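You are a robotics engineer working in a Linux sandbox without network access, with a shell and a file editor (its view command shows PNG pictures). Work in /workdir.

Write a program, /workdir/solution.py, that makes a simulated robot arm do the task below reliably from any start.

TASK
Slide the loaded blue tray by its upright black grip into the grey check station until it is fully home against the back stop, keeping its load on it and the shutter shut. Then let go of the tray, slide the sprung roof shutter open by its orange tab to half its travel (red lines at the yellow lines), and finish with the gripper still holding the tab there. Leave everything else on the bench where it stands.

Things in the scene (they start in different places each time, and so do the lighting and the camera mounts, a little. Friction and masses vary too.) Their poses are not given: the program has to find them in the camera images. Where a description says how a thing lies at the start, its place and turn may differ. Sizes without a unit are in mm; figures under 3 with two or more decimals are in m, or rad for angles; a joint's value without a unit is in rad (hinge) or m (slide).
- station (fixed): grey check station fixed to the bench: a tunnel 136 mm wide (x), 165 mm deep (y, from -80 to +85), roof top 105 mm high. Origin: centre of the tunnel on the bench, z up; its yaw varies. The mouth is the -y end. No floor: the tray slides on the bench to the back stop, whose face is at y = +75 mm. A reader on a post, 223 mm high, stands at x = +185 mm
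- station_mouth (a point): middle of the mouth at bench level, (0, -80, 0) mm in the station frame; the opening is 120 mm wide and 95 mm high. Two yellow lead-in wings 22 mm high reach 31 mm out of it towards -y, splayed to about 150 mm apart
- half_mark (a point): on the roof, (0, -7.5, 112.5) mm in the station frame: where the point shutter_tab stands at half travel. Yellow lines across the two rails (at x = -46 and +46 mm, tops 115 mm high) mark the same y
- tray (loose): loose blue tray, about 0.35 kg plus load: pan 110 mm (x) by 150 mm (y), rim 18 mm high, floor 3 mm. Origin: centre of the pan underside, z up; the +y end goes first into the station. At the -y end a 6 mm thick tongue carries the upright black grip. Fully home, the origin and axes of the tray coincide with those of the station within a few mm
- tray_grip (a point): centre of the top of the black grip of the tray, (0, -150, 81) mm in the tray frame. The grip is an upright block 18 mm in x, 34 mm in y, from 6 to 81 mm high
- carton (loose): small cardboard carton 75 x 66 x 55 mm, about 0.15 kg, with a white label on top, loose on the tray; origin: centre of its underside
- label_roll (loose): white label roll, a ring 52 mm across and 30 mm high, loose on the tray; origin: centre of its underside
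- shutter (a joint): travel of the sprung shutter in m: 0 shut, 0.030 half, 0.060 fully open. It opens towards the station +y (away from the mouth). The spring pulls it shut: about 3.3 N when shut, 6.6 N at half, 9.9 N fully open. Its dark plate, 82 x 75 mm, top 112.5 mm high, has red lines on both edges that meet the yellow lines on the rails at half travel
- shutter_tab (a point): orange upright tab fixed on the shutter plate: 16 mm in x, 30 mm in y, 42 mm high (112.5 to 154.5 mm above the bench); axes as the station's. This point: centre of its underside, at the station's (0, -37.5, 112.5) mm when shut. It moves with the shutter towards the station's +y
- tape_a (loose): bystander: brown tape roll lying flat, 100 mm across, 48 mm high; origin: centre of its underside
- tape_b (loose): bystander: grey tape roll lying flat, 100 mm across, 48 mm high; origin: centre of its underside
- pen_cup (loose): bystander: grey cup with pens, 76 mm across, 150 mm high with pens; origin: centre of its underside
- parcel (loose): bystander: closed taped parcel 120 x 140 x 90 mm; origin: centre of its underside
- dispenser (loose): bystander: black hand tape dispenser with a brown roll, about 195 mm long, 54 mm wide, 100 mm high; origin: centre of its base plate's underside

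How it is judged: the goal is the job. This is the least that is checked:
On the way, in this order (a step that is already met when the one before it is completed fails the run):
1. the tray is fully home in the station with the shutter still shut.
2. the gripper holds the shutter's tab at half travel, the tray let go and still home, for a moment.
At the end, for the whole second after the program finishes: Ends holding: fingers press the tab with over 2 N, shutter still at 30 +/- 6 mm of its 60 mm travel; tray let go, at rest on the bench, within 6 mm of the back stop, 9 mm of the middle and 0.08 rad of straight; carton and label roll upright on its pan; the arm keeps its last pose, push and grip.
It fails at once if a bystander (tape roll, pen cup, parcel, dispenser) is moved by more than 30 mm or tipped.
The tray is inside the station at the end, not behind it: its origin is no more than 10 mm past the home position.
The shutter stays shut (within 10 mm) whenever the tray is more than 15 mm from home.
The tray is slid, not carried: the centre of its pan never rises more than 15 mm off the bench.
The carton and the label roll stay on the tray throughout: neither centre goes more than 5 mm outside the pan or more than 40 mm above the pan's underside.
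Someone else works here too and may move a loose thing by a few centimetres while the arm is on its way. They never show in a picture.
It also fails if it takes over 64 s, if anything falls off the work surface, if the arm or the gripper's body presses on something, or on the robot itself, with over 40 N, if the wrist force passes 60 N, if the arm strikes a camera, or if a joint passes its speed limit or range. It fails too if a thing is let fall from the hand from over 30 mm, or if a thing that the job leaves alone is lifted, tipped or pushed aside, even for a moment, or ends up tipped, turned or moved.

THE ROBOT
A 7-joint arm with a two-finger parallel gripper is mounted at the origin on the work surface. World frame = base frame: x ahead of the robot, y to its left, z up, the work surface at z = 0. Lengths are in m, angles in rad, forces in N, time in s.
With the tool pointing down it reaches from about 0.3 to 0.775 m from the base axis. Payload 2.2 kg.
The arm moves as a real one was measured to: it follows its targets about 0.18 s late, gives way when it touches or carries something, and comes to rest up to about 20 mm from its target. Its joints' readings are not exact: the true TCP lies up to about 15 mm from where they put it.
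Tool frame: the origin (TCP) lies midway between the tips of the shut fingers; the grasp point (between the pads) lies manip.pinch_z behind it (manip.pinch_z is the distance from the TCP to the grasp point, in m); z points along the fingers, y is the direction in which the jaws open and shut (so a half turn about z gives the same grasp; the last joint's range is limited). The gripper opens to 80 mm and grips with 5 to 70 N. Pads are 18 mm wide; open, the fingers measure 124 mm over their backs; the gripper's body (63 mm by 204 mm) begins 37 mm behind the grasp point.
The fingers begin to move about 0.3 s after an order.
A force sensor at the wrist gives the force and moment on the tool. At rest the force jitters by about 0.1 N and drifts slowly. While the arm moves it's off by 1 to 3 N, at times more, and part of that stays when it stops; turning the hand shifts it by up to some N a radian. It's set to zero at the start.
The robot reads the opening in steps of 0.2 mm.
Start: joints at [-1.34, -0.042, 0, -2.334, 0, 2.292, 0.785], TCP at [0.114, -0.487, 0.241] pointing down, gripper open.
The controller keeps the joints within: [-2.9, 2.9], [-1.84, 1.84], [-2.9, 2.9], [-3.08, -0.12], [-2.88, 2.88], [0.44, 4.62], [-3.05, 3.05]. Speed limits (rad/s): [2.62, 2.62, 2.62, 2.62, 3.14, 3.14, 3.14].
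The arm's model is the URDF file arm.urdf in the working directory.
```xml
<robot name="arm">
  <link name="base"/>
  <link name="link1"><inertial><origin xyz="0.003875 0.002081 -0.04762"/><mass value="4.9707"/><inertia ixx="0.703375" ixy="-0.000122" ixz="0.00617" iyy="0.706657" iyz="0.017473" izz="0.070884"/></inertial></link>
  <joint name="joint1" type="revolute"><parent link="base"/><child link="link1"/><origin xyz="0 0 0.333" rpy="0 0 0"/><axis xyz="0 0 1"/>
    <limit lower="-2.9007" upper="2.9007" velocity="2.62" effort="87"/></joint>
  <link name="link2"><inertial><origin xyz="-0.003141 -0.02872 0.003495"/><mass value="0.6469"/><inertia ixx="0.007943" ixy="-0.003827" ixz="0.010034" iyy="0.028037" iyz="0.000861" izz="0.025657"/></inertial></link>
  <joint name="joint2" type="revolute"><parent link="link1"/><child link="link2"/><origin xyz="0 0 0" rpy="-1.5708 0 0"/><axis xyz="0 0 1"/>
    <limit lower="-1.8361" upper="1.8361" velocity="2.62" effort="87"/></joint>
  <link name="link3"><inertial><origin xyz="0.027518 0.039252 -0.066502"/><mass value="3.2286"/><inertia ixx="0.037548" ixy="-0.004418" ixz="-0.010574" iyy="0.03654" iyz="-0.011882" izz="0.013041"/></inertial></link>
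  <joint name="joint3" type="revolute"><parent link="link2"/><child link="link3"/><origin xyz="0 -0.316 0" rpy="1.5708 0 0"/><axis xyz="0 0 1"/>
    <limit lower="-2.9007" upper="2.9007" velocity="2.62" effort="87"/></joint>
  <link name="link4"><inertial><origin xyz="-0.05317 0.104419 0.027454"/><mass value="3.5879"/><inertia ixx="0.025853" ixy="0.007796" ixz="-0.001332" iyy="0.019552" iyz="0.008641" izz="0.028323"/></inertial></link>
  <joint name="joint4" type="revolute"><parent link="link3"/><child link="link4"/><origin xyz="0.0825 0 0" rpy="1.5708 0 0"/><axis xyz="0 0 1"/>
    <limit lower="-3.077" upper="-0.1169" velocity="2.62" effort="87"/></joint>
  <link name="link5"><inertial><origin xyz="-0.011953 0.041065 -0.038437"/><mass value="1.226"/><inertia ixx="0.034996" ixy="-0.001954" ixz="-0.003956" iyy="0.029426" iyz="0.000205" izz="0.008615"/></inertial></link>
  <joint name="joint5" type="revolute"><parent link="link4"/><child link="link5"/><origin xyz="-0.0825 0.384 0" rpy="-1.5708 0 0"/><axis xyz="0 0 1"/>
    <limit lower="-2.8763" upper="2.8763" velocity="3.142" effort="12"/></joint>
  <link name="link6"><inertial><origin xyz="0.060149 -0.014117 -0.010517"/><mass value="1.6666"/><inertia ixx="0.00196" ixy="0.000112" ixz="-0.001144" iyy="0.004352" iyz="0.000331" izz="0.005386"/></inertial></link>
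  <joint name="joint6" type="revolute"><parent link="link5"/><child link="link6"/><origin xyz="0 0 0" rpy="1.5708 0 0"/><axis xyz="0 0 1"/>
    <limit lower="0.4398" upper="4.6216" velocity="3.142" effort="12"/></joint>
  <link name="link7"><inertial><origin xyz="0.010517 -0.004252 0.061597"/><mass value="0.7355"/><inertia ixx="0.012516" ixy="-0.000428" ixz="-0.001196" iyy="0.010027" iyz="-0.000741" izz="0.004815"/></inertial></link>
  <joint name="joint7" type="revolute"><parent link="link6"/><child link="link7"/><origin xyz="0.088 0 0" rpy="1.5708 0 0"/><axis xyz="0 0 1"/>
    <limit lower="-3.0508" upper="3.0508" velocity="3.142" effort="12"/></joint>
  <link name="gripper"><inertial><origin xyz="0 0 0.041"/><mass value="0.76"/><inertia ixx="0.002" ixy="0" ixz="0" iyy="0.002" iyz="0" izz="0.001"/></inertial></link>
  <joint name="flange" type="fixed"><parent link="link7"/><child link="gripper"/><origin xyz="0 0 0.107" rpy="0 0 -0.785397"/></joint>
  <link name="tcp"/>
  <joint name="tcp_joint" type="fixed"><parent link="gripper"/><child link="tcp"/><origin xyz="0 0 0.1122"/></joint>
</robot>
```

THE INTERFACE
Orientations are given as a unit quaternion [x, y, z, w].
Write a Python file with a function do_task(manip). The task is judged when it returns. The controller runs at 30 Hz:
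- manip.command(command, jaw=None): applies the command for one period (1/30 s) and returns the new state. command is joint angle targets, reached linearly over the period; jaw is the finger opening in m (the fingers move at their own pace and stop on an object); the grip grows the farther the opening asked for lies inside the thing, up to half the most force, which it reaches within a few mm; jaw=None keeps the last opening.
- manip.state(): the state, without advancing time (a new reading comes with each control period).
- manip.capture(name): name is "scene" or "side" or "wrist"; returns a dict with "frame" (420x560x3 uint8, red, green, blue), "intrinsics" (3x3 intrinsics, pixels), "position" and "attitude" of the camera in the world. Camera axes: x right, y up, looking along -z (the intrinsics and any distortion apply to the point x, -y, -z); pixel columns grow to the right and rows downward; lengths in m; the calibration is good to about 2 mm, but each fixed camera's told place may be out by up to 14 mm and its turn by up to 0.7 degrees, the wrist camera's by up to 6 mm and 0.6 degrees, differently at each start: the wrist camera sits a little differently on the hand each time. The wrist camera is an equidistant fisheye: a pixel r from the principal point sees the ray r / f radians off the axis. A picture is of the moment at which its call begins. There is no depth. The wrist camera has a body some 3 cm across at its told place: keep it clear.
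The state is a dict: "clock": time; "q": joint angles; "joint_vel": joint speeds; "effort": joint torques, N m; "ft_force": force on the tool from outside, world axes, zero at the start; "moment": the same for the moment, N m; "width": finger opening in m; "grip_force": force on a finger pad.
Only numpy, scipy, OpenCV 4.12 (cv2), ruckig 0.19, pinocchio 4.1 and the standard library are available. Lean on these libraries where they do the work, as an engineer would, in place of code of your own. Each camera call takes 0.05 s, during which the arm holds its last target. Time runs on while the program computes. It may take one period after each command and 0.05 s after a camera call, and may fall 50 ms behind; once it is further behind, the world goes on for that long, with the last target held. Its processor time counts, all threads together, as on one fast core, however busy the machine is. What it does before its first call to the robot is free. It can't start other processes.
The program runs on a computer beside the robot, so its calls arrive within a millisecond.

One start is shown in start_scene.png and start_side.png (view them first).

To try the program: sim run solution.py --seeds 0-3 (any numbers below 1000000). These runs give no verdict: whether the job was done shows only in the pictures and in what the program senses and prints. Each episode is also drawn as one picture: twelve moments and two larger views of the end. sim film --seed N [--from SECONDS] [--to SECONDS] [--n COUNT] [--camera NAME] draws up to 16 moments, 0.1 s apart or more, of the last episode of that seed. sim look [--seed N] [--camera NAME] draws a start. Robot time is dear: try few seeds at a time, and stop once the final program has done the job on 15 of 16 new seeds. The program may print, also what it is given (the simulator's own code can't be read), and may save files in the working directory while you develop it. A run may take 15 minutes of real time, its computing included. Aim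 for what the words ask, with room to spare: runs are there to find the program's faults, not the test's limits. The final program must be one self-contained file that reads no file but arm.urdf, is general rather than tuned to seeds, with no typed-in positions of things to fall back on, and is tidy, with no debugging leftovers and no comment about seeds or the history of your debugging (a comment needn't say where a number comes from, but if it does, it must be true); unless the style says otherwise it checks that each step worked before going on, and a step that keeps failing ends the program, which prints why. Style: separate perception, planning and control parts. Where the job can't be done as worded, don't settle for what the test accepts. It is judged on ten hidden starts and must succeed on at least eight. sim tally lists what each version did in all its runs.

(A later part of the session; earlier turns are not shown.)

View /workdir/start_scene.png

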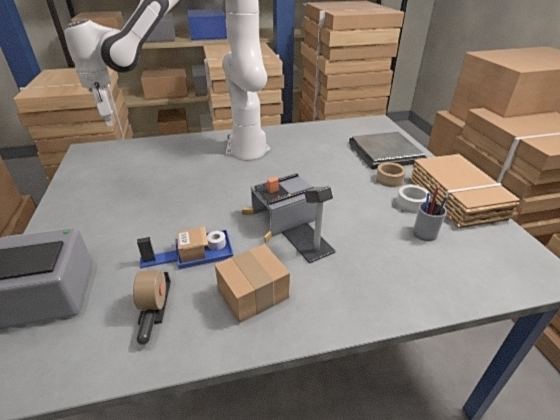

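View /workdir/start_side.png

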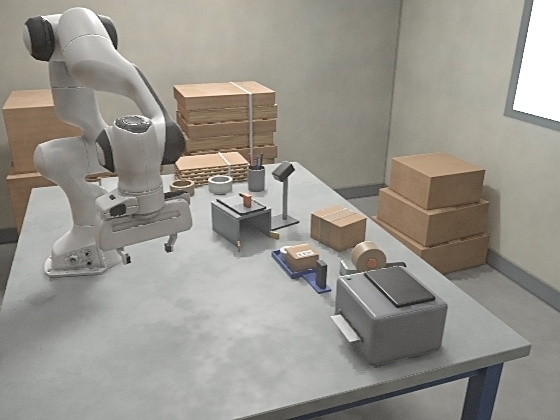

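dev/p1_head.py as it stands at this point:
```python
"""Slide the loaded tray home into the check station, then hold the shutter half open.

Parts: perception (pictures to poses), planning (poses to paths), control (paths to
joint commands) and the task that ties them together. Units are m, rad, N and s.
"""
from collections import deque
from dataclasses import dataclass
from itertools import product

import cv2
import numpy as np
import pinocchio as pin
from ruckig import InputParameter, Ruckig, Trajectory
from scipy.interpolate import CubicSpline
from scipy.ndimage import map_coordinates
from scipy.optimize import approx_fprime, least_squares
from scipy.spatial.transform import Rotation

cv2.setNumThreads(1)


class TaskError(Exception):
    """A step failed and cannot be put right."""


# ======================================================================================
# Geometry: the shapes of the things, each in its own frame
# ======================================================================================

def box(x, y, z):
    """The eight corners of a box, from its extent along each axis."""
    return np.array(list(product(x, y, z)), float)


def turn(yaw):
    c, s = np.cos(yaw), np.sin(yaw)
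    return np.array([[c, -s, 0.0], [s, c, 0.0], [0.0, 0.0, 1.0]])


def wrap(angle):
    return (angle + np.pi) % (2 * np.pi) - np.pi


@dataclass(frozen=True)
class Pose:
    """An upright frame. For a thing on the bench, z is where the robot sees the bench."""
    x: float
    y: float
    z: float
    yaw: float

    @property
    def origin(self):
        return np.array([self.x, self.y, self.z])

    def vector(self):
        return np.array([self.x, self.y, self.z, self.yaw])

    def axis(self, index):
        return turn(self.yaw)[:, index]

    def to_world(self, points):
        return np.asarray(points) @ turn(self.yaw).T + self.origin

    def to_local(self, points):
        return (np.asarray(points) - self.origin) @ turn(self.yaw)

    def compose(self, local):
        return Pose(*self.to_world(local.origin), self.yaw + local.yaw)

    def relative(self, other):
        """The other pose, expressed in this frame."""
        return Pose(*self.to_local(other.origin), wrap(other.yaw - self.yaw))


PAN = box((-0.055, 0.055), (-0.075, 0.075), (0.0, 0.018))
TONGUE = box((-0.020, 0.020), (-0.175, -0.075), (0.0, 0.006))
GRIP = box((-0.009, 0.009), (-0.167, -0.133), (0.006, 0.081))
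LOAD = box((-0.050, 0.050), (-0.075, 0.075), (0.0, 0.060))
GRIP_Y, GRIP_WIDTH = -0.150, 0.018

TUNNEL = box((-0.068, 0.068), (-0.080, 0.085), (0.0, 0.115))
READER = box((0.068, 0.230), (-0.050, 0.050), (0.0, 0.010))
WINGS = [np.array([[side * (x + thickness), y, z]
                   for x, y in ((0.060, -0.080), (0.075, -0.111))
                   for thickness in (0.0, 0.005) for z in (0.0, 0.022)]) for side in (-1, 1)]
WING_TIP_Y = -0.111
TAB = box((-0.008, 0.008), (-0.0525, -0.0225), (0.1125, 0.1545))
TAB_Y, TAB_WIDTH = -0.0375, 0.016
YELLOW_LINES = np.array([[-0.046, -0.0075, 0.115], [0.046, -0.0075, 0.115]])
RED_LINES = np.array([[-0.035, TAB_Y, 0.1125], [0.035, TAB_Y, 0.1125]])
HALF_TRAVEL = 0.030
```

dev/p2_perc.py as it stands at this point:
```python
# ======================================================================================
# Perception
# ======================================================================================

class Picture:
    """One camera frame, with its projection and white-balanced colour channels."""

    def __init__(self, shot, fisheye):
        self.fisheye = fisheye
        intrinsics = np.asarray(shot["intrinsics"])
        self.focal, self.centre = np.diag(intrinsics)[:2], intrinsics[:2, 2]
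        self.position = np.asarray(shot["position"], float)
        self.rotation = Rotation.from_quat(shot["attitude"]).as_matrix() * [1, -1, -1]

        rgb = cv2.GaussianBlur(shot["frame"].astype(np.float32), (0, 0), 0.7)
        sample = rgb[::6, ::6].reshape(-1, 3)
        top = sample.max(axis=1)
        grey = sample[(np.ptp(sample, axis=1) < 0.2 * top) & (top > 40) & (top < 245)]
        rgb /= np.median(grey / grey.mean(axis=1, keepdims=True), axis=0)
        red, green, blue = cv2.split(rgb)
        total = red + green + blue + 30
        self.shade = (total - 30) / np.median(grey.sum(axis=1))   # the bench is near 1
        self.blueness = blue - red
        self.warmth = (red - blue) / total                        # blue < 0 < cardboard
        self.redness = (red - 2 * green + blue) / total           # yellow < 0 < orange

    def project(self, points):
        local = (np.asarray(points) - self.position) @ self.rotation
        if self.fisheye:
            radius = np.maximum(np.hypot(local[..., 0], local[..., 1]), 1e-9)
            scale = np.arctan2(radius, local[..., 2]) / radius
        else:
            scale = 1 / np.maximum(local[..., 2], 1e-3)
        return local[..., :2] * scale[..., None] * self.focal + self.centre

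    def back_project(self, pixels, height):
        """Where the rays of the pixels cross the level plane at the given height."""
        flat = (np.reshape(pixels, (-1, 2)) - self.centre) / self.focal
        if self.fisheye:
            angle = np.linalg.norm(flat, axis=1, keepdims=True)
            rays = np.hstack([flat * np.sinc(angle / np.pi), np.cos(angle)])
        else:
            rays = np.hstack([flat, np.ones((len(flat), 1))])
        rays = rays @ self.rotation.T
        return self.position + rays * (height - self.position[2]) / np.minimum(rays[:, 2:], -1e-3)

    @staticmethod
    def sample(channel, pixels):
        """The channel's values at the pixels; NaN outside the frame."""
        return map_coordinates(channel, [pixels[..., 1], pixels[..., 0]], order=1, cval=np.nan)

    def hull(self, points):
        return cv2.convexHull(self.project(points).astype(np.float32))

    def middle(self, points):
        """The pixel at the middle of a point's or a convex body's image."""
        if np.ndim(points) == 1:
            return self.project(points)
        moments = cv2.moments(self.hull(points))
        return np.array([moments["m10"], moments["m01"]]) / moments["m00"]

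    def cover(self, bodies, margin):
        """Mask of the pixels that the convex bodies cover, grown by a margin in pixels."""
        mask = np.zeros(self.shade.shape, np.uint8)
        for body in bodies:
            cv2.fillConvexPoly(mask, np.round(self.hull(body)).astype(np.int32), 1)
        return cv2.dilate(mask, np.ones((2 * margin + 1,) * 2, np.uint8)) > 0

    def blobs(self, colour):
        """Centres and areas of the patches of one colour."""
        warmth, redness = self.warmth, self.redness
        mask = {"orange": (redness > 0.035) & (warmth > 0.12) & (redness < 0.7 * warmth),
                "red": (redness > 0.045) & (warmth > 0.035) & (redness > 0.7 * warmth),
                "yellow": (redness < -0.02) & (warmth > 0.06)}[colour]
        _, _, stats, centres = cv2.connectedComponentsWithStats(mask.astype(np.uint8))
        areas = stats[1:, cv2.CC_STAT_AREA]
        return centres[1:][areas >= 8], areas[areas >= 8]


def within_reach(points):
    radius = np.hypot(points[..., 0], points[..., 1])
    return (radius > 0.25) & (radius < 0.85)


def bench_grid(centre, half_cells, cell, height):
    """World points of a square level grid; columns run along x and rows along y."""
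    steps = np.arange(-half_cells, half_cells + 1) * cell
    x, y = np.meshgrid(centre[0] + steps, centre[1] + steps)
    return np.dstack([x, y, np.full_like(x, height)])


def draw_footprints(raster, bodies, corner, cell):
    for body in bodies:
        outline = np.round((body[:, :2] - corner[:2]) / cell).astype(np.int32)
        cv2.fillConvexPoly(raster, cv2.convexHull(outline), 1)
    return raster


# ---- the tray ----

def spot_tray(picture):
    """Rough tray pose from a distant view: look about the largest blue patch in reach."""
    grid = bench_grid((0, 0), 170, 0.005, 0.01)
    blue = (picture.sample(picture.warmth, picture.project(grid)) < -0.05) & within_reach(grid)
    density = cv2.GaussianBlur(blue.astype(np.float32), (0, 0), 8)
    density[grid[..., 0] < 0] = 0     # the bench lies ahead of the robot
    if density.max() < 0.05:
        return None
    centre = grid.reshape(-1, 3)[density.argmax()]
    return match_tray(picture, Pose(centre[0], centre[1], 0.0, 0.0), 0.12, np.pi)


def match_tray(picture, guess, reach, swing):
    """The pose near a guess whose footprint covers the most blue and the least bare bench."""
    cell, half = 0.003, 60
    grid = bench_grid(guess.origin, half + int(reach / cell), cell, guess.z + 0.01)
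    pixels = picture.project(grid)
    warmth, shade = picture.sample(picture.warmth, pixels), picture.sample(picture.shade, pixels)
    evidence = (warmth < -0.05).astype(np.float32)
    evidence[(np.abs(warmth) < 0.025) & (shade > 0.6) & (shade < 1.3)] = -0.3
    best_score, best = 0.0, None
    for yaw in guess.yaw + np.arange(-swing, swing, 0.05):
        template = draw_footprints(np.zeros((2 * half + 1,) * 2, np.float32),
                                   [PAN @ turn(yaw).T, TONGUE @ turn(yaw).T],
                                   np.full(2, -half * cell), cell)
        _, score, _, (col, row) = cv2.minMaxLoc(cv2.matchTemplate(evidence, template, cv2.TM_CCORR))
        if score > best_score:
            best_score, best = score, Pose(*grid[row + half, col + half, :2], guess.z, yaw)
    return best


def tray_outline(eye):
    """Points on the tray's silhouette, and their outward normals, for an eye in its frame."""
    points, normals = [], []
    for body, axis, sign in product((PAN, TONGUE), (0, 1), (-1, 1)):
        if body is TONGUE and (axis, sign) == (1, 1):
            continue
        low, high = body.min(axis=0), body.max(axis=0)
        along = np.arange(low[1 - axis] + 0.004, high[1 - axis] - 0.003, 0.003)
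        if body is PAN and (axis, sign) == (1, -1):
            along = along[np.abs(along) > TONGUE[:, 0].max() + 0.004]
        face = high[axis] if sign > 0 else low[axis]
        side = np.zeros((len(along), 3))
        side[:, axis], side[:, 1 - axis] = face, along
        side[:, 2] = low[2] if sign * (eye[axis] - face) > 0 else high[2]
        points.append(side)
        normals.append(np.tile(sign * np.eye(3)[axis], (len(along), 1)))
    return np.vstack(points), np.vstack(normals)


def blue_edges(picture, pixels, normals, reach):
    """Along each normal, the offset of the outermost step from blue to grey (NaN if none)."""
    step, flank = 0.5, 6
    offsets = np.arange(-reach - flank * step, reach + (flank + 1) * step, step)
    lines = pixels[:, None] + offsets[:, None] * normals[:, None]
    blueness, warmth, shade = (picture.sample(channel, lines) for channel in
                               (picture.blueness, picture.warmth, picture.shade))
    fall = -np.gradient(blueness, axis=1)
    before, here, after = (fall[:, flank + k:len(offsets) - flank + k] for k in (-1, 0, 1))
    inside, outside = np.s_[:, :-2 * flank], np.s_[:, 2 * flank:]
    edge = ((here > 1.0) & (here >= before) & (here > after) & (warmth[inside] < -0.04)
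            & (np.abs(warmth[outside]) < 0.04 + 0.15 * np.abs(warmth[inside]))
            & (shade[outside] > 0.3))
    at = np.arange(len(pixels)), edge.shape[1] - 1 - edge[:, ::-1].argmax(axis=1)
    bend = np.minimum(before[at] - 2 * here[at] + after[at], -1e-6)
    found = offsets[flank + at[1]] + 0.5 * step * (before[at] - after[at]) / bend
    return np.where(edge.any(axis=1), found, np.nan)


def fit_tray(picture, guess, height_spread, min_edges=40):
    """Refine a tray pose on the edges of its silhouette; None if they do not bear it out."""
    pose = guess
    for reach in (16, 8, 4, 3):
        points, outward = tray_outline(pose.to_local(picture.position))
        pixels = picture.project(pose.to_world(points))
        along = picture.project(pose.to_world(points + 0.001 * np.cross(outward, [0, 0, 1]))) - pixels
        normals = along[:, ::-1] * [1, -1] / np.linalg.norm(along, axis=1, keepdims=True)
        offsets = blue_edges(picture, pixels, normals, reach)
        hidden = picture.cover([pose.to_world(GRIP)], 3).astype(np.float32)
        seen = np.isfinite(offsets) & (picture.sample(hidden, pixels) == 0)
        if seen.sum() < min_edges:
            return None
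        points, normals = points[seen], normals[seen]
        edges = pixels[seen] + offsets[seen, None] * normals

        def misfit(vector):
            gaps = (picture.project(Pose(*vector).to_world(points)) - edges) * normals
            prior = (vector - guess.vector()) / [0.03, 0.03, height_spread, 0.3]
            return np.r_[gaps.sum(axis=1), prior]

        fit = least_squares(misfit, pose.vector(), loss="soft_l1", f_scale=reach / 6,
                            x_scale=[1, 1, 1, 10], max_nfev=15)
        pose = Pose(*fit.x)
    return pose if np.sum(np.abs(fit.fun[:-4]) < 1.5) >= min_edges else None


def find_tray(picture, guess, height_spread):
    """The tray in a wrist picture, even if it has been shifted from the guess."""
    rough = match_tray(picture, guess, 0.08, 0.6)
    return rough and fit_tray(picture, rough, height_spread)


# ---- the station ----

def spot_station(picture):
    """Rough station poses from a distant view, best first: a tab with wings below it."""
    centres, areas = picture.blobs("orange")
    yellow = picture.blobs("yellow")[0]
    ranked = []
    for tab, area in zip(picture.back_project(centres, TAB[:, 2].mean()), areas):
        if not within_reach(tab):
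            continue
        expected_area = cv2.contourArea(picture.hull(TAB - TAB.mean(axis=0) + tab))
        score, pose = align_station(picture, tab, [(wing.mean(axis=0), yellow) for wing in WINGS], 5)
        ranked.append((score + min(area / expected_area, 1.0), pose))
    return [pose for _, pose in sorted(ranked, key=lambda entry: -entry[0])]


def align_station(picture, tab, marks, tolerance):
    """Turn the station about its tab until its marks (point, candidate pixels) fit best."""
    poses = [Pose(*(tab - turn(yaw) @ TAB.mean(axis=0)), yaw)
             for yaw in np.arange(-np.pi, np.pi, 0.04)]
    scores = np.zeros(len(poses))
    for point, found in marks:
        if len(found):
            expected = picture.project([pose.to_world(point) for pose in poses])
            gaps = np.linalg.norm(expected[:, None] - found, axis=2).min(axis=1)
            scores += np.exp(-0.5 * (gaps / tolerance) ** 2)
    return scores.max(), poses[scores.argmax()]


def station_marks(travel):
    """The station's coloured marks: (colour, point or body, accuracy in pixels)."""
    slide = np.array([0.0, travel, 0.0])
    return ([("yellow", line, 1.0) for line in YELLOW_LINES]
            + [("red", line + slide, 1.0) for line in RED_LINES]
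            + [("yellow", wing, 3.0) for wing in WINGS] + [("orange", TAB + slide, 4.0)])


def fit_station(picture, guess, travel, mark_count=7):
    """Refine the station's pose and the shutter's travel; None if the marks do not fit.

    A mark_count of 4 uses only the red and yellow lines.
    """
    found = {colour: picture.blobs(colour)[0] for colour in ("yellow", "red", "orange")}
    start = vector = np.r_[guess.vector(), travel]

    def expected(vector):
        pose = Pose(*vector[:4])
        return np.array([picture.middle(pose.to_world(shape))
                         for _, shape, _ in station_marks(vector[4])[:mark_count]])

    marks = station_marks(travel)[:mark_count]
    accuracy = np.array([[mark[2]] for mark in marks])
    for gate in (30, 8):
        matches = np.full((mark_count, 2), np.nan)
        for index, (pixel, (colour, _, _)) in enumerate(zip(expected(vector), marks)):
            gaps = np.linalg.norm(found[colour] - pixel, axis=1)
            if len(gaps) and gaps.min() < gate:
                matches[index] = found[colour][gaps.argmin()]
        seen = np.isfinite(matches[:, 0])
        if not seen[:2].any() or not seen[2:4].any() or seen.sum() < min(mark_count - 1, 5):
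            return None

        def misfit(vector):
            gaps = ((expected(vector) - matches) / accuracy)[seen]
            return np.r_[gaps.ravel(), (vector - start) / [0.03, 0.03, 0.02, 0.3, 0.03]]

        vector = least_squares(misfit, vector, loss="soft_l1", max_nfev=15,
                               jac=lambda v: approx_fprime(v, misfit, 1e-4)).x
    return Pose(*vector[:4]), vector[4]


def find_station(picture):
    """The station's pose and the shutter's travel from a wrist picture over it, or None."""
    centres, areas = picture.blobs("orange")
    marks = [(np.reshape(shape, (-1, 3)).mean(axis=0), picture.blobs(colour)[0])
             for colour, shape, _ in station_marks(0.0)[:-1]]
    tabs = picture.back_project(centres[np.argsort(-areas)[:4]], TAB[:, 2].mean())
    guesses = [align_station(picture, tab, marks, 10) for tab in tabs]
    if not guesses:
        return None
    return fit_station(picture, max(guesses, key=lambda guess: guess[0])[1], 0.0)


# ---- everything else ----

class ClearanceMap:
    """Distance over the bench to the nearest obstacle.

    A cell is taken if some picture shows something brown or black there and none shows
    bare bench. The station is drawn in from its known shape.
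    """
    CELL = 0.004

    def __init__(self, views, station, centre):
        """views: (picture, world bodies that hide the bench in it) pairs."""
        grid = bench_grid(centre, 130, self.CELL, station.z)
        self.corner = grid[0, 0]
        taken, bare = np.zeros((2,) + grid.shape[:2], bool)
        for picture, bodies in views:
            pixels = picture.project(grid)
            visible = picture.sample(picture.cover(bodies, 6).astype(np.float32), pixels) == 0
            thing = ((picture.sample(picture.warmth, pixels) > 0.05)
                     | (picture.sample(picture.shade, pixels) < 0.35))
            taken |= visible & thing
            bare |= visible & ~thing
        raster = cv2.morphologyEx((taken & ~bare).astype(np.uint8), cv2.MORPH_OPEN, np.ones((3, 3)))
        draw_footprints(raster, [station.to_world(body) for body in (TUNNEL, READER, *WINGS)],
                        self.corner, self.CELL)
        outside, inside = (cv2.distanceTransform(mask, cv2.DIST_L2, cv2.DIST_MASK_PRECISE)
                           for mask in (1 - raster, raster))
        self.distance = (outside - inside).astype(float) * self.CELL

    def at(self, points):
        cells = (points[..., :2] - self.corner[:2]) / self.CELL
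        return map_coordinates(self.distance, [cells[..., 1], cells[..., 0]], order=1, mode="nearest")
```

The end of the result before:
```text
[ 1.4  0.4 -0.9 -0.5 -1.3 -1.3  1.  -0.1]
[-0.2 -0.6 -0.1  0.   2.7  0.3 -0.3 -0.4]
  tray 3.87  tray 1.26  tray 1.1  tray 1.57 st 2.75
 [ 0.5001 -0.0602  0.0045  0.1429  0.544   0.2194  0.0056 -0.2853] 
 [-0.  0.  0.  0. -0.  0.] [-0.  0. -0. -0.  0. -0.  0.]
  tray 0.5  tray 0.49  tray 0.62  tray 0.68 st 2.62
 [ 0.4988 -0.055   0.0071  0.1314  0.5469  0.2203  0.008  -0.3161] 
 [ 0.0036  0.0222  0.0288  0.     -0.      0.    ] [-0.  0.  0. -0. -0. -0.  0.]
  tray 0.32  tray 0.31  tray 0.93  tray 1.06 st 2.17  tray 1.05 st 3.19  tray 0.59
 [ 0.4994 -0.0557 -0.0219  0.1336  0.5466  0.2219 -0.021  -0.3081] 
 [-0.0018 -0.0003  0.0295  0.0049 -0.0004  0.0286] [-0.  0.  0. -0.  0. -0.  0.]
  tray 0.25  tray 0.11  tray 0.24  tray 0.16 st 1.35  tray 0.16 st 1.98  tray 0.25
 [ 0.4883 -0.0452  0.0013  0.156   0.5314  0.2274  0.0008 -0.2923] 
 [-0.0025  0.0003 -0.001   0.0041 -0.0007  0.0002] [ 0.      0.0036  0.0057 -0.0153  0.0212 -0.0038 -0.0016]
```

```bash
cd /workdir; python3 - <<'E'
import re
h=open('dev/p1_head.py').read()
h=h.replace("(-0.175, -0.075)","(-0.176, -0.075)").replace("-0.035, TAB_Y","-0.036, TAB_Y").replace("[0.035, TAB_Y","[0.036, TAB_Y")
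h=h.replace("# Geometry: the shapes of the things, each in its own frame","# Geometry: the arm, and the shapes of the things, each in its own frame")
h=h.replace('''PAN = box(''','''class Kinematics:
    """Forward and inverse kinematics of the TCP."""

    def __init__(self):
        self.model = pin.buildModelFromUrdf("arm.urdf")
        self.data = self.model.createData()
        self.tcp = self.model.getFrameId("tcp")

    def forward(self, q):
        pin.framesForwardKinematics(self.model, self.data, q)
        return self.data.oMf[self.tcp].copy()

    def inverse(self, goal, q):
        """Joints for a goal close to where q is, drawing the elbow towards upright."""
        for _ in range(2):
            now = self.forward(q)
            error = np.r_[goal.translation - now.translation, pin.log3(goal.rotation @ now.rotation.T)]
            jacobian = pin.computeFrameJacobian(self.model, self.data, q, self.tcp,
                                                pin.LOCAL_WORLD_ALIGNED)
            elbow = np.eye(7)[2]
            q = q + np.linalg.lstsq(np.vstack([jacobian, elbow, 0.01 * np.eye(7)]),
                                    np.r_[error, -q[2], np.zeros(7)], rcond=None)[0]
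        return q


PAN = box(''',1).replace("drawing the elbow towards upright","keeping the elbow upright")
open('dev/p1_head.py','w').write(h)

p=open('dev/p2_perc.py').read()
p=p.replace('''class Picture:
''','''@dataclass(frozen=True)
class Sighting:
    """A thing's pose, and the evidence: its points were seen at these pixels.

    Each pixel is measured only along its normal, which is scaled by the pixel's weight.
    """
    picture: "Picture"
    pose: Pose
    points: np.ndarray
    pixels: np.ndarray
    normals: np.ndarray

    def misfit(self, pose):
        return np.sum((self.picture.project(pose.to_world(self.points)) - self.pixels)
                      * self.normals, axis=1)


class Picture:
''',1)
a=p.index("def fit_tray"); b=p.index("def find_tray")
p=p[:a]+'''def fit_tray(picture, guess, height_spread, min_edges=30):
    """Sighting of the tray by the edges of its silhouette; None if they do not bear it out."""
    pose = guess
    for reach in (16, 8, 4, 3):
        points, outward = tray_outline(pose.to_local(picture.position))
        pixels = picture.project(pose.to_world(points))
        along = picture.project(pose.to_world(points + 0.001 * np.cross(outward, UP))) - pixels
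        normals = along[:, ::-1] * [1, -1] / np.linalg.norm(along, axis=1, keepdims=True)
        offsets = blue_edges(picture, pixels, normals, reach)
        hidden = picture.cover([pose.to_world(GRIP)], 3).astype(np.float32)
        seen = np.isfinite(offsets) & (picture.sample(hidden, pixels) == 0)
        if seen.sum() < min_edges:
            return None
        edges = pixels + offsets[:, None] * normals
        sighting = Sighting(picture, pose, points[seen], edges[seen], 0.5 * normals[seen])

        def misfit(vector):
            prior = (vector - guess.vector()) / [0.03, 0.03, height_spread, 0.3]
            return np.r_[sighting.misfit(Pose(*vector)), prior]

        pose = Pose(*least_squares(misfit, pose.vector(), loss="soft_l1", f_scale=reach / 10,
                                   x_scale=[1, 1, 1, 10], max_nfev=15).x)
    if np.sum(np.abs(sighting.misfit(pose)) < 0.75) < min_edges:
        return None
    return replace(sighting, pose=pose)


'''+p[b:]
a=p.index("def station_marks"); b=p.index("# ---- everything else")
p=p[:a]+'''# The station's coloured marks: colour, a point or a body, and the weight of its pixel.
MARKS = ([("yellow", line, 2.0) for line in YELLOW_LINES] + [("red", line, 2.0) for line in RED_LINES]
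         + [("yellow", wing, 0.4) for wing in WINGS] + [("orange", TAB, 0.3)])


def mark_centre(shape):
    return np.reshape(shape, (-1, 3)).mean(axis=0)


def fit_station(picture, guess):
    """Sighting of the shut station by its coloured marks; None if too few of them fit."""
    found = {colour: picture.blobs(colour)[0] for colour in ("yellow", "red", "orange")}
    pose = guess
    for gate in (25, 8):
        rows = []
        for colour, shape, weight in MARKS:
            expected = picture.middle(pose.to_world(shape))
            gaps = found[colour] - expected
            distances = np.linalg.norm(gaps, axis=1)
            if len(gaps) and distances.min() < gate:
                pixel = picture.project(pose.to_world(mark_centre(shape))) + gaps[distances.argmin()]
                rows += [(mark_centre(shape), pixel, weight * normal) for normal in np.eye(2)]
        if len(rows) < 2 * 5:
            return None
        sighting = Sighting(picture, pose, *map(np.array, zip(*rows)))
        pose = Pose(*least_squares(lambda vector: sighting.misfit(Pose(*vector)), pose.vector(),
                                   loss="soft_l1", x_scale=[1, 1, 1, 10], max_nfev=20).x)
    return replace(sighting, pose=pose)


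def find_station(picture):
    """Sighting of the shut station in a wrist picture, without a guess; None if not there."""
    centres, areas = picture.blobs("orange")
    marks = [(mark_centre(shape), picture.blobs(colour)[0]) for colour, shape, _ in MARKS[:-1]]
    tabs = picture.back_project(centres[np.argsort(-areas)[:4]], TAB[:, 2].mean())
    guesses = [align_station(picture, tab, marks, 10) for tab in tabs]
    if not guesses:
        return None
    return fit_station(picture, max(guesses, key=lambda guess: guess[0])[1])


def shutter_travel(picture, station):
    """The shutter's travel, from how far the red lines are from the yellow; None if unseen."""
    def line_y(colour, line, reach):
        spots = station.to_local(picture.back_project(picture.blobs(colour)[0], station.z + line[2]))
        gaps = np.abs(spots - [line[0], YELLOW_LINES[0, 1], line[2]])
        spots = spots[(gaps[:, 0] < 0.009) & (gaps[:, 1] < reach)]
        return np.median(spots[:, 1]) if len(spots) else None

    pairs = [(line_y("red", red, 0.04), line_y("yellow", yellow, 0.01))
             for red, yellow in zip(RED_LINES, YELLOW_LINES)]
    gaps = [red - yellow for red, yellow in pairs if red is not None and yellow is not None]
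    return HALF_TRAVEL + np.mean(gaps) if gaps else None


# ---- the robot's own errors ----

class Calibration:
    """Offsets of the joint readings and of the wrist camera's mount, found from sightings."""
    SPREAD = np.r_[np.full(7, 0.01), np.full(3, 0.003), np.full(3, 0.006)]

    def __init__(self, kinematics):
        self.kinematics = kinematics
        self.errors = np.zeros(13)    # seven joints, the mount's shift, the mount's turn

    @property
    def joint_offsets(self):
        return self.errors[:7]

    def wrist_picture(self, shot, q):
        picture = Picture(shot, fisheye=True)
        picture.q = q
        picture.mount = self.kinematics.forward(q).actInv(pin.SE3(picture.rotation, picture.position))
        self.place(picture, self.errors)
        return picture

    def place(self, picture, errors):
        camera = (self.kinematics.forward(picture.q + errors[:7]) * picture.mount
                  * pin.SE3(pin.exp3(errors[10:]), errors[7:10]))
        picture.position, picture.rotation = camera.translation.copy(), camera.rotation.copy()

    def solve(self, *things):
        """Adjust the errors to lists of sightings, one list per thing; returns their poses."""
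        def poses(vector):
            return [Pose(x, y, 0.0, yaw) for x, y, yaw in vector[13:].reshape(-1, 3)]

        def misfit(vector):
            parts = [vector[:13] / self.SPREAD]
            for pose, sightings in zip(poses(vector), things):
                for sighting in sightings:
                    self.place(sighting.picture, vector[:13])
                    gaps = sighting.misfit(pose)
                    parts.append(gaps / (1 + gaps ** 2 / 4) ** 0.25)   # outliers count for less
            return np.concatenate(parts)

        start = np.concatenate([self.errors] + [thing[-1].pose.vector()[[0, 1, 3]] for thing in things])
        solution = least_squares(misfit, start, x_scale=0.01, max_nfev=20).x
        self.errors = solution[:13]
        for sighting in chain(*things):
            self.place(sighting.picture, self.errors)
        return poses(solution)


'''+p[b:]
p=p.replace('''    return (radius > 0.25) & (radius < 0.85)''','''    return (radius > 0.25) & (radius < 0.85) & (points[..., 0] > 0)''').replace('''    density[grid[..., 0] < 0] = 0     # the bench lies ahead of the robot
''','').replace('''def within_reach(points):
''','''def within_reach(points):
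    """Whether points lie in the work area ahead of the robot."""
''')
open('dev/p2_perc.py','w').write(p)
h=open('dev/p1_head.py').read()
h=h.replace("import dataclass","import dataclass, replace").replace("import product","import chain, product").replace("approx_fprime, ","").replace("PAN = box(","UP = np.array([0.0, 0.0, 1.0])\n\nPAN = box(",1)
h=h.replace('''class Pose:
    """An upright frame. For a thing on the bench, z is where the robot sees the bench."""''','''class Pose:
    """An upright frame: an origin, and a turn about the vertical."""''')
open('dev/p1_head.py','w').write(h)
E
cat > dev/p3_plan.py <<'E'
# ======================================================================================
# Planning
#
# A hand pose is (x, y, z, yaw, lean): the TCP's place, the yaw of a frame whose x is the
# jaws' direction and whose +y side carries the camera, and how far the hand leans back.
# ======================================================================================

LEAN = 0.26              # keeps the wrist camera clear of the station and looking ahead
GRIP_HOLD = (0.0, GRIP_Y, 0.061)
TAB_HOLD = (0.0, TAB_Y, 0.129)
STAGING_Y = WING_TIP_Y - PAN[:, 1].max() - 0.018   # the tray lined up just short of the wings
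HAND_BODY = box((-0.102, 0.102), (GRIP_Y - 0.045, GRIP_Y + 0.020), (0.095, 0.160))


def hand_pose(frame, point, lean=LEAN, swivel=0.0):
    """The hand pose with the TCP at a point of a frame, square to that frame."""
    return np.r_[frame.to_world(point), frame.yaw + swivel, lean]


def hand_placement(hand):
    c, s = np.cos(hand[4]), np.sin(hand[4])
    return pin.SE3(turn(hand[3]) @ np.array([[0, 1, 0], [c, 0, s], [s, 0, -c]]), np.array(hand[:3]))


def hand_from_placement(placement):
    rotation = placement.rotation
    return np.r_[placement.translation, np.arctan2(rotation[1, 1], rotation[0, 1]),
                 np.arcsin(rotation[2, 0])]


def timed_path(hands, speed, acceleration):
    """Hand poses one control period apart, along a smooth curve through the given ones."""
    hands = np.array(hands)
    lever = [1, 1, 1, 0.2, 0.2]       # a turn counts as the travel of a point this far out
    steps = np.linalg.norm(np.diff(hands, axis=0) * lever, axis=1) + 1e-6
    lengths = np.r_[0.0, np.cumsum(steps)]
    request, profile = InputParameter(1), Trajectory(1)
    request.current_position, request.target_position = [0.0], [lengths[-1]]
    request.max_velocity, request.max_acceleration = [speed], [acceleration]
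    request.max_jerk = [4 * acceleration]
    Ruckig(1).calculate(request, profile)
    times = np.minimum(np.arange(PERIOD, profile.duration + PERIOD, PERIOD), profile.duration)
    return CubicSpline(lengths, hands)([profile.at_time(time)[0][0] for time in times])


def rim_points(body):
    """Points about 2 cm apart round the footprint of a box."""
    corners = body[[0, 2, 6, 4, 0]]
    return np.vstack([np.linspace(a, b, int(np.linalg.norm(b - a) / 0.02) + 1, endpoint=False)
                      for a, b in zip(corners, corners[1:])])


def plan_slide(start, goal, obstacles, knots=9):
    """Tray poses from start to goal: short, smooth, and with room round tray and hand.

    Also returns the least clearance of the tray on the way.
    """
    tray_rim = np.vstack([rim_points(PAN), rim_points(TONGUE)])
    hand_rim = rim_points(HAND_BODY)
    ends = np.array([[start.x, start.y, start.yaw],
                     [goal.x, goal.y, start.yaw + wrap(goal.yaw - start.yaw)]])

    def path(inner):
        return np.vstack([ends[0], inner.reshape(-1, 3), ends[1]])

    def clearance(states, rim):
        c, s = np.cos(states[:, 2:]), np.sin(states[:, 2:])
        return obstacles.at(np.dstack([states[:, :1] + c * rim[:, 0] - s * rim[:, 1],
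                                       states[:, 1:2] + s * rim[:, 0] + c * rim[:, 1]]))

    def cost(inner):
        states = path(inner)
        scaled = states * [1, 1, 0.15]
        return np.r_[np.diff(scaled, axis=0).ravel(), 3 * np.diff(scaled, 2, axis=0).ravel(),
                     np.maximum(0.025 - clearance(states[1:-1], tray_rim), 0).ravel(),
                     0.15 * np.maximum(0.010 - clearance(states[1:-1], hand_rim), 0).ravel()]

    straight = np.linspace(*ends, knots)[1:-1].ravel()
    states = path(least_squares(cost, straight, max_nfev=15).x)
    dense = CubicSpline(np.arange(knots), states)(np.linspace(0, knots - 1, 4 * knots))
    return [Pose(x, y, start.z, yaw) for x, y, yaw in states], clearance(dense, tray_rim).min()


E
sed -i 's/^UP = /PERIOD = 1 \/ 30\nUP = /' dev/p1_head.py
cat > dev/p4_ctrl.py <<'E'
# ======================================================================================
# Control
# ======================================================================================

class Arm:
    """Follows hand poses accurately in spite of the joints' friction, and feels contact."""
    LAG_STEPS = 5
    FRICTION = np.array([0.007, 0.017, 0.005, 0.014, 0.012, 0.016, 0.015])   # as joint error
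    PROPORTIONAL, INTEGRAL = 0.3, 3.0
    YIELD_RATE, YIELD_FORCE, YIELD_LIMIT = 0.0015, 2.5, 0.008                # m/s per N, N, m
    JOINT_LIMITS = np.array([[-2.9, -1.84, -2.9, -3.08, -2.88, 0.44, -3.05],
                             [2.9, 1.84, 2.9, -0.12, 2.88, 4.62, 3.05]])

    def __init__(self, manip, kinematics, calibration):
        self.manip, self.kinematics, self.calibration = manip, kinematics, calibration
        self.state = manip.state()
        self.q_goal = np.array(self.state["q"])
        self.hand = hand_from_placement(kinematics.forward(self.q_goal))
        self.references = deque([self.q_goal] * (self.LAG_STEPS + 1), maxlen=self.LAG_STEPS + 1)
        self.offsets, self.integral, self.slip = np.zeros((3, 7))
        self.jaw = None
        self.forces = deque([np.array(self.state["ft_force"])], maxlen=3)
        self.rests = []
        self.tare()

    # ---- senses ----

    def placement(self):
        return self.kinematics.forward(self.state["q"] + self.calibration.joint_offsets)

    def measured_hand(self):
        return hand_from_placement(self.placement())

    def tare(self):
        """Zero the force while touching nothing, and learn the bias that turns with the hand."""
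        rotation, force = self.placement().rotation, np.mean(self.forces, axis=0)
        self.rests.append((rotation, force))
        turns = np.vstack([other - rotation for other, _ in self.rests] + [0.05 * np.eye(3)])
        changes = np.concatenate([other - force for _, other in self.rests] + [np.zeros(3)])
        self.tool_bias = np.linalg.lstsq(turns, changes, rcond=None)[0]
        self.world_bias = force - rotation @ self.tool_bias

    def force(self):
        return np.mean(self.forces, axis=0) - self.placement().rotation @ self.tool_bias - self.world_bias

    def look(self):
        self.state = self.manip.state()
        return self.calibration.wrist_picture(self.manip.capture("wrist"), np.array(self.state["q"]))

    def holds(self, width):
        return abs(self.state["width"] - width) < 0.004 and self.state["grip_force"] > 10

    # ---- motion ----

    def step(self, hand):
        """One control period towards a hand pose."""
        self.hand = hand
        self.q_goal = self.kinematics.inverse(hand_placement(hand), self.q_goal)
        self.offsets += np.clip(self.calibration.joint_offsets - self.offsets, -0.001, 0.001)
        reference = self.q_goal - self.offsets
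        if np.any(reference < self.JOINT_LIMITS[0] + 0.1) or np.any(reference > self.JOINT_LIMITS[1] - 0.1):
            raise TaskError("the arm cannot reach the pose it needs")
        error = self.references[0] - self.state["q"]
        self.slip = np.clip(self.slip + (reference - self.references[-1] + 2 * PERIOD * error) / 0.002, -1, 1)
        self.integral = np.clip(self.integral + self.INTEGRAL * PERIOD * error, -0.06, 0.06)
        self.references.append(reference)
        command = reference + self.PROPORTIONAL * error + self.integral + self.FRICTION * self.slip
        self.state = self.manip.command(command, self.jaw)
        self.forces.append(np.array(self.state["ft_force"]))

    def follow(self, hands, force_limit, yielding=()):
        """Track timed hand poses, giving way to force along the yielding directions.

        Stops where it is, and returns False, if the force passes the limit.
        """
        axes = np.reshape(yielding, (-1, 3))
        given = np.zeros(len(axes))
        for hand in hands:
            force = self.force()
            if np.linalg.norm(force) > force_limit:
                self.halt()
                return False
            push = axes @ force
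            excess = push - np.clip(push, -self.YIELD_FORCE, self.YIELD_FORCE)
            given = np.clip(given + self.YIELD_RATE * PERIOD * excess, -self.YIELD_LIMIT, self.YIELD_LIMIT)
            self.step(hand + np.r_[given @ axes, 0, 0])
        return True

    def halt(self):
        """Make the hand's present place its goal."""
        self.hand = np.r_[self.placement().translation, self.hand[3:]]
        self.q_goal = self.kinematics.inverse(hand_placement(self.hand), self.q_goal)
        self.references.extend([self.q_goal - self.offsets] * len(self.references))
        self.step(self.hand)

    def move(self, goals, speed, force_limit, yielding=()):
        """Pass through one or more hand poses and settle; False if force stopped the move."""
        hands = np.vstack([self.hand, goals])
        middle = np.arctan2(hands[1:, 1], hands[1:, 0]) - np.pi / 4   # the last joint's mid-range
        hands[1:, 3] = middle + wrap(hands[1:, 3] - middle)
        path = timed_path(hands, speed, max(2 * speed, 0.15))
        return self.follow(chain(path, self.settling(path[-1])), force_limit, yielding)

    def settling(self, hand):
        """Repeats a pose until the arm has come to rest there, or for a second at most."""
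        for count in range(30):
            error = np.linalg.norm(self.placement().translation - self.hand[:3])
            if count > self.LAG_STEPS and error < 0.0015 and np.abs(self.state["joint_vel"]).max() < 0.02:
                return
            yield hand

    def travel(self, goal, speed=0.35):
        """Move through free space."""
        if not self.move(goal, speed, 20.0):
            raise TaskError("the hand met something on its way")

    def rest(self, seconds, yielding=()):
        self.follow([self.hand] * round(seconds / PERIOD), np.inf, yielding)

    def set_jaw(self, opening, yielding=()):
        """Order an opening and wait until the fingers have stopped."""
        def until_stopped(hand):
            widths = deque(maxlen=5)
            for count in range(60):
                widths.append(self.state["width"])
                if count > 15 and np.ptp(widths) < 0.0003:
                    return
                yield hand

        self.jaw = opening
        self.follow(until_stopped(self.hand), np.inf, yielding)


E
cat > dev/p5_task.py <<'E'
# ======================================================================================
# The task
# ======================================================================================

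ATTEMPTS = 3
OPEN = 0.070
STATION_VIEW = (0.0, -0.145, 0.205)


class Job:
    def __init__(self, manip):
        self.manip = manip
        kinematics = Kinematics()
        self.calibration = Calibration(kinematics)
        self.arm = Arm(manip, kinematics, self.calibration)
        self.station = self.tray = None
        self.station_sightings = []
        self.bench_views = []         # (picture, the tray's pose in it)

    def run(self):
        self.survey()
        for _ in range(ATTEMPTS):
            self.grasp_tray()
            self.insert_tray()
            self.release_tray()
            if self.tray_is_home():
                break
        else:
            raise TaskError("the tray would not stay home")
        self.grasp_tab()
        self.open_shutter()

    def report(self, message):
        print(f"{self.arm.state['clock']:5.1f} s: {message}")

    def view_from(self, hand, speed=0.35):
        self.arm.travel(hand, speed)
        self.arm.tare()
        return self.arm.look()

    def distant_views(self):
        return (Picture(self.manip.capture(name), fisheye=False) for name in ("scene", "side"))

    # ---- finding things ----

    def survey(self):
        """Locate station and tray, and calibrate the arm and its camera on them."""
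        self.arm.jaw = OPEN
        self.survey_station()
        for picture in self.distant_views():
            rough = spot_tray(picture)
            sighting = rough and find_tray(self.view_from(hand_pose(rough, (0, -0.10, 0.22))), rough, 0.01)
            if sighting:
                break
        else:
            raise TaskError("the tray was not found")
        self.station, self.tray = self.calibration.solve(self.station_sightings, [sighting])
        self.bench_views.append((sighting.picture, self.tray))

    def survey_station(self):
        for picture in self.distant_views():
            for rough in spot_station(picture)[:2]:
                tab = rough.to_world(TAB.mean(axis=0))
                outward = Pose(tab[0], tab[1], 0.0, np.arctan2(tab[1], tab[0]) - np.pi / 2)
                sighting = find_station(self.view_from(hand_pose(outward, (0, -0.06, 0.27))))
                if sighting:
                    return self.study_station(sighting)
        raise TaskError("the station was not found")

    def study_station(self, first):
        """Add views from where the hand will be at the end and at the start of the insertion."""
        self.station_sightings = [first]
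        self.station, = self.calibration.solve(self.station_sightings)
        for point, lean in ((STATION_VIEW, LEAN), ((0, -0.27, 0.24), 0.55)):
            picture = self.view_from(hand_pose(self.station, point, lean))
            sighting = find_station(picture)
            if sighting:
                self.station_sightings.append(sighting)
                self.station, = self.calibration.solve(self.station_sightings)
        if len(self.station_sightings) < 2:
            raise TaskError("the station's marks could not be made out")

    def see_tray(self, picture):
        sighting = find_tray(picture, self.tray, 0.002)
        if sighting:
            self.tray = sighting.pose
        return sighting is not None

    def hand_is_over(self, frame, point, tolerance):
        """Whether the hand stands over a point of a frame, and square to it."""
        hand = frame.relative(Pose(*self.arm.measured_hand()[:4]))
        return np.hypot(hand.x - point[0], hand.y - point[1]) < tolerance and abs(hand.yaw) < 0.06

    # ---- the tray ----

    def grasp_tray(self):
        """Take the grip, looking again at each stage in case the tray has been shifted."""
        arm = self.arm
        hover = np.add(GRIP_HOLD, (0, 0, 0.055))
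        for _ in range(2 * ATTEMPTS):
            picture = self.view_from(hand_pose(self.tray, hover), 0.25)
            if not self.see_tray(picture):
                self.see_tray(self.view_from(hand_pose(self.tray, (0, GRIP_Y, 0.22))))
                continue
            if not self.hand_is_over(self.tray, hover, 0.010):
                self.report("the tray has been shifted")
                continue
            self.bench_views.append((picture, self.tray))
            if (arm.move(hand_pose(self.tray, GRIP_HOLD), 0.10, 8.0) and self.see_tray(arm.look())
                    and self.hand_is_over(self.tray, GRIP_HOLD, 0.006)):
                arm.set_jaw(0.0, [self.tray.axis(0)])
                if arm.holds(GRIP_WIDTH):
                    return
                arm.set_jaw(OPEN)
            self.report("the grip was not where expected")
            arm.travel(np.r_[arm.hand[:2], hover[2], arm.hand[3:]], 0.15)
        raise TaskError("the tray's grip could not be taken")

    def see_held_tray(self):
        """Measure the held tray, and return the pose of the hand in its frame."""
        if not self.arm.holds(GRIP_WIDTH):
            raise TaskError("the tray's grip slipped out of the fingers")
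        hand = Pose(*self.arm.measured_hand()[:4])
        guess = hand.compose(Pose(*np.negative(GRIP_HOLD), 0.0))
        sighting = fit_tray(self.arm.look(), replace(guess, z=self.tray.z), 0.002)
        if not sighting:
            raise TaskError("the held tray could not be seen")
        self.tray = sighting.pose
        return self.tray.relative(hand)

    def carrying(self, tray, hold):
        """The hand pose that puts the held tray at a pose, at the hand's present height."""
        hand = tray.compose(hold)
        return np.array([hand.x, hand.y, self.arm.hand[2], hand.yaw, LEAN])

    def on_axis(self, y):
        return self.station.compose(Pose(0.0, y, 0.0, 0.0))

    def obstacles(self):
        fixed = [self.station.to_world(body) for body in (TUNNEL, TAB, READER, *WINGS)]
        views = [(sighting.picture, self.bench_views[0][1]) for sighting in self.station_sightings]
        return ClearanceMap([(picture, fixed + [tray.to_world(body) for body in (PAN, TONGUE, GRIP, LOAD)])
                             for picture, tray in views + self.bench_views],
                            self.station, (self.tray.origin + self.station.origin) / 2)

    def line_up(self, hold):
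        """Slide the tray to the front of the mouth and square it up; returns the new hold."""
        staging = self.on_axis(STAGING_Y)
        path, clearance = plan_slide(self.tray, staging, self.obstacles())
        self.report(f"sliding the tray to the mouth, {1000 * clearance:.0f} mm clear of other things")
        if clearance < 0:
            raise TaskError("there is no clear way to the station")
        for _ in range(ATTEMPTS + 1):
            if not self.arm.move([self.carrying(pose, hold) for pose in path[1:]], 0.10, 12.0, [UP]):
                raise TaskError("the tray met something on its way to the station")
            hold = self.see_held_tray()
            offset = staging.relative(self.tray)
            nose = offset.to_world((0, PAN[:, 1].max(), 0))
            if abs(nose[0]) < 0.003 and abs(offset.yaw) < 0.025:
                break
            path = [self.tray, staging]
        return hold

    def insert_tray(self):
        """Push the held tray in until it is felt to meet the back stop."""
        arm, station = self.arm, self.station
        across = [station.axis(0), UP]
        hold = self.see_held_tray()
        offset = station.relative(self.tray)
        if offset.y < STAGING_Y + 0.03 or abs(offset.x) > 0.02:
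            hold = self.line_up(hold)
        for _ in range(ATTEMPTS):
            if arm.move(self.carrying(self.on_axis(-0.014), hold), 0.07, 12.0, across):
                if arm.move(arm.hand + np.r_[0.028 * station.axis(1), 0, 0], 0.014, 8.0, across):
                    raise TaskError("the back stop was not felt")
            arm.rest(0.5, np.eye(3))
            depth = station.to_local(arm.placement().translation)[1] - hold.y
            if depth > -0.006:
                self.report(f"the tray met the back stop {1000 * depth:+.1f} mm from where expected")
                return
            self.report(f"the tray stuck {-1000 * depth:.0f} mm short of home")
            if not arm.move(arm.hand + np.r_[(STAGING_Y - depth) * station.axis(1), 0, 0], 0.07, 15.0, across):
                raise TaskError("the tray is jammed in the station")
            hold = self.line_up(self.see_held_tray())
        raise TaskError("the tray would not go home")

    def release_tray(self):
        self.arm.set_jaw(OPEN)
        if self.arm.state["width"] < OPEN - 0.01:
            raise TaskError("the fingers did not let go of the tray")

    def tray_is_home(self):
        """Rise from the grip, and measure tray and station in one picture."""
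        picture = self.view_from(hand_pose(self.station, STATION_VIEW), 0.2)
        station = fit_station(picture, self.station)
        tray = station and fit_tray(picture, station.pose, 0.002)
        if not tray:
            raise TaskError("the tray could not be seen in the station")
        self.station, self.tray = station.pose, tray.pose
        offset = self.station.relative(self.tray)
        self.report(f"the tray lies {1000 * offset.x:+.1f} mm across, {1000 * offset.y:+.1f} mm along "
                    f"and {offset.yaw:+.3f} rad from home")
        return abs(offset.x) < 0.007 and offset.y > -0.004 and abs(offset.yaw) < 0.06

    # ---- the shutter ----

    def grasp_tab(self):
        arm, station = self.arm, self.station
        hover = np.add(TAB_HOLD, (0, 0, 0.055))
        arm.jaw = 0.050
        for _ in range(ATTEMPTS):
            arm.travel(hand_pose(station, hover), 0.2)
            arm.tare()
            if arm.move(hand_pose(station, TAB_HOLD), 0.10, 8.0):
                arm.set_jaw(0.0, [station.axis(0)])
                if arm.holds(TAB_WIDTH):
                    return
                arm.set_jaw(0.050)
        raise TaskError("the shutter's tab could not be taken")

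    def open_shutter(self):
        """Slide the tab until the red lines are seen to stand at the yellow ones."""
        arm, station = self.arm, self.station
        across = [station.axis(0), UP]
        remaining = HALF_TRAVEL
        for _ in range(ATTEMPTS + 2):
            if not arm.move(arm.hand + np.r_[remaining * station.axis(1), 0, 0], 0.04, 20.0, across):
                raise TaskError("the shutter is stuck")
            arm.rest(0.5, across)
            travel = shutter_travel(arm.look(), station)
            if travel is None or not arm.holds(TAB_WIDTH):
                raise TaskError("the shutter's lines were not seen, or its tab slipped")
            remaining = HALF_TRAVEL - travel
            if abs(remaining) < 0.0015:
                self.report(f"holding the shutter at {1000 * travel:.1f} mm")
                return
        raise TaskError("the shutter would not settle at half travel")


def do_task(manip):
    job = Job(manip)
    try:
        job.run()
    except TaskError as error:
        job.report(f"stopped: {error}")
E
cat > dev/rec.py <<'E'


_task = do_task
def do_task(manip):
    import pickle, time, traceback
    log, shots, notes = [], [], []
    class M:
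        pinch_z = manip.pinch_z
        def state(s): return manip.state()
        def command(s, c, jaw=None):
            st = manip.command(c, jaw); a = job.arm
            log.append(dict(st, cmd=np.array(c), ref=a.references[-1], late=a.references[0], hand=a.hand.copy(), F=a.force(), tcp=a.placement().translation.copy())); return st
        def capture(s, n):
            st = manip.state(); c = manip.capture(n); shots.append(dict(c, name=n, q=st['q'], t=st['clock'], err=job.calibration.errors.copy(), tray=job.tray and job.tray.vector(), station=job.station and job.station.vector())); return c
    job = Job(M())
    held = job.see_held_tray
    def dbg():
        h = held(); print('   hold', (h.vector()*1000).round(1), 'tray@st', (job.station.relative(job.tray).vector()*1000).round(1)); return h
    job.see_held_tray = dbg
    try: job.run()
    except TaskError as e: job.report(f'stopped: {e}')
    except Exception: traceback.print_exc()
    print('   cal', (job.calibration.errors*1000).round(1), len(job.station_sightings))
    name=f'dev/data/run_{int(shots[0]["position"][0]*1e6)}.pkl'; print('  ',name)
    pickle.dump((log, shots), open(name, 'wb'))
E
cat dev/p[1-5]_*.py > solution.py; cat solution.py dev/rec.py > dev/traced.py
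cat > dev/surr.py <<'E'
import sys; sys.path.insert(0,'.')
from solution import *
np.set_printoptions(precision=4,suppress=True,linewidth=170)
class M:
    def __init__(s):
        s.q=np.array([-1.34,-.042,0,-2.334,0,2.292,.785]);s.v=np.zeros(7);s.t=0;s.buf=deque([s.q.copy()]*60,maxlen=60);s.c=s.q.copy();s.mx=0
    def state(s): return dict(q=s.q.copy(),joint_vel=s.v.copy(),clock=s.t,ft_force=np.zeros(3),width=.08,grip_force=0)
    def command(s,c,jaw=None):
        for i in range(33):
            s.buf.append(s.c+(c-s.c)*(i+1)/33); u=s.buf[0]-s.q-.125*s.v+np.array([0,.007,0,-.003,0,.01,0])
            f=np.array([.009,.023,.005,.018,.02,.022,.02]); m=np.array([.009,.014,.009,.005,.004,.006,.003])
            v=s.v+u/m*.001; s.v=np.sign(v)*np.maximum(abs(v)-f/m*.001,0); s.q=s.q+s.v*.001
        s.c=c.copy();s.t+=1/30;s.mx=max(s.mx,abs(s.v).max());s.e=max(s.e,np.linalg.norm(k.forward(a.references[0]).translation-k.forward(s.q).translation));return s.state()
k=Kinematics();m=M();a=Arm(m,k,Calibration(k))
for g,v in [([.45,.15,.27,-1.3,.26],.35),([.5,.05,.2,.3,.26],.35),([.55,-.1,.24,.3,.55],.35),([.5,-.3,.12,-.4,.26],.25),([.5,-.3,.06,-.4,.26],.1),([.4,-.1,.06,.3,.26],.1),([.35,.1,.06,.3,.26],.07),([.353,.1,.06,.3,.26],.04),([.7,-.1,.06,.5,.26],.1),([.33,0,.06,.5,.26],.1)]:
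    m.e=0;a.move(np.array(g),v,20);print(round(m.t,1),a.measured_hand()-g,round(m.e,4),round(m.mx,2),m.q.round(2))
E
python3 dev/surr.py
```

```text
4.0 [0.0011 0.0001 0.0015 0.0008 0.0045] 0.0103 1.01 [ 0.32 -0.27  0.   -2.59 -0.03  2.58  0.86]
6.7 [0.0006 0.0005 0.0012 0.0045 0.0011] 0.0051 2.43 [ 0.03  0.07  0.   -2.3   0.33  2.27 -1.29]
9.0 [0.0004 0.0006 0.0016 0.0039 0.0001] 0.0097 2.43 [-0.33  0.31  0.   -1.86  0.45  1.8  -1.61]
11.7 [-0.0001 -0.0014 -0.     -0.005  -0.0027] 0.009 2.43 [-0.6   0.42  0.   -2.05  0.37  2.38 -1.26]
14.0 [-0.0002  0.0002 -0.0014  0.0002  0.0001] 0.0075 2.43 [-0.59  0.54  0.   -2.03  0.42  2.48 -1.32]
17.6 [-0.0002  0.0008  0.0003  0.0028 -0.0003] 0.0027 2.43 [-0.28  0.23  0.   -2.56  0.43  2.6  -1.76]
21.4 [-0.0003  0.0009  0.      0.0006 -0.    ] 0.0023 2.43 [ 0.29  0.12  0.   -2.75  0.79  2.77 -1.55]
22.6 [ 0.0011 -0.0005  0.0008 -0.0029 -0.0019] 0.0024 2.43 [ 0.28  0.13  0.   -2.75  0.78  2.77 -1.55]
27.9 [ 0.0002 -0.0005 -0.0014  0.0004  0.0012] 0.0039 2.43 [-0.19  0.93  0.   -1.3   0.22  2.05 -1.6 ]
32.7 [-0.0006  0.0003  0.0004  0.0003 -0.0007] 0.0046 2.43 [-0.02  0.07  0.   -2.81  0.54  2.7  -1.82]
```

```bash
cd /workdir; sed -i 's/lever = \[1, 1, 1, 0.2, 0.2\]       /lever = [1, 1, 1, 0.25, 0.25]     /' dev/p3_plan.py
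cat > dev/build.sh <<'E'
cd /workdir; cat dev/p[1-5]_*.py > solution.py; cat solution.py dev/rec.py > dev/traced.py
E
sh dev/build.sh; sim run dev/traced.py --seeds 0
```

```text
seed 0: ran (17.92 s, 0.13 s of it while the program computed)
  peaks (forces smoothed over 0.04 s; joint_speed as a share of its limit): {'wrist_N': 15.98, 'joint_speed': 0.65}
  printed:
       hold [  -1.  -153.2   69.8  -31.1] tray@st [  41.2 -273.4   -1.8  481.9]
     16.5 s: sliding the tray to the mouth, 26 mm clear of other things
     16.6 s: stopped: the tray met something on its way to the station
       cal [ 0.   5.7 -1.3 -5.  20.2 -8.4  4.  -0.6 -5.4  2.   5.4  1.9  2.5] 3
       dev/data/run_1326947.pkl
seed 0 drawn, picture: /workdir/pics/film_2_0.png
1 run
```

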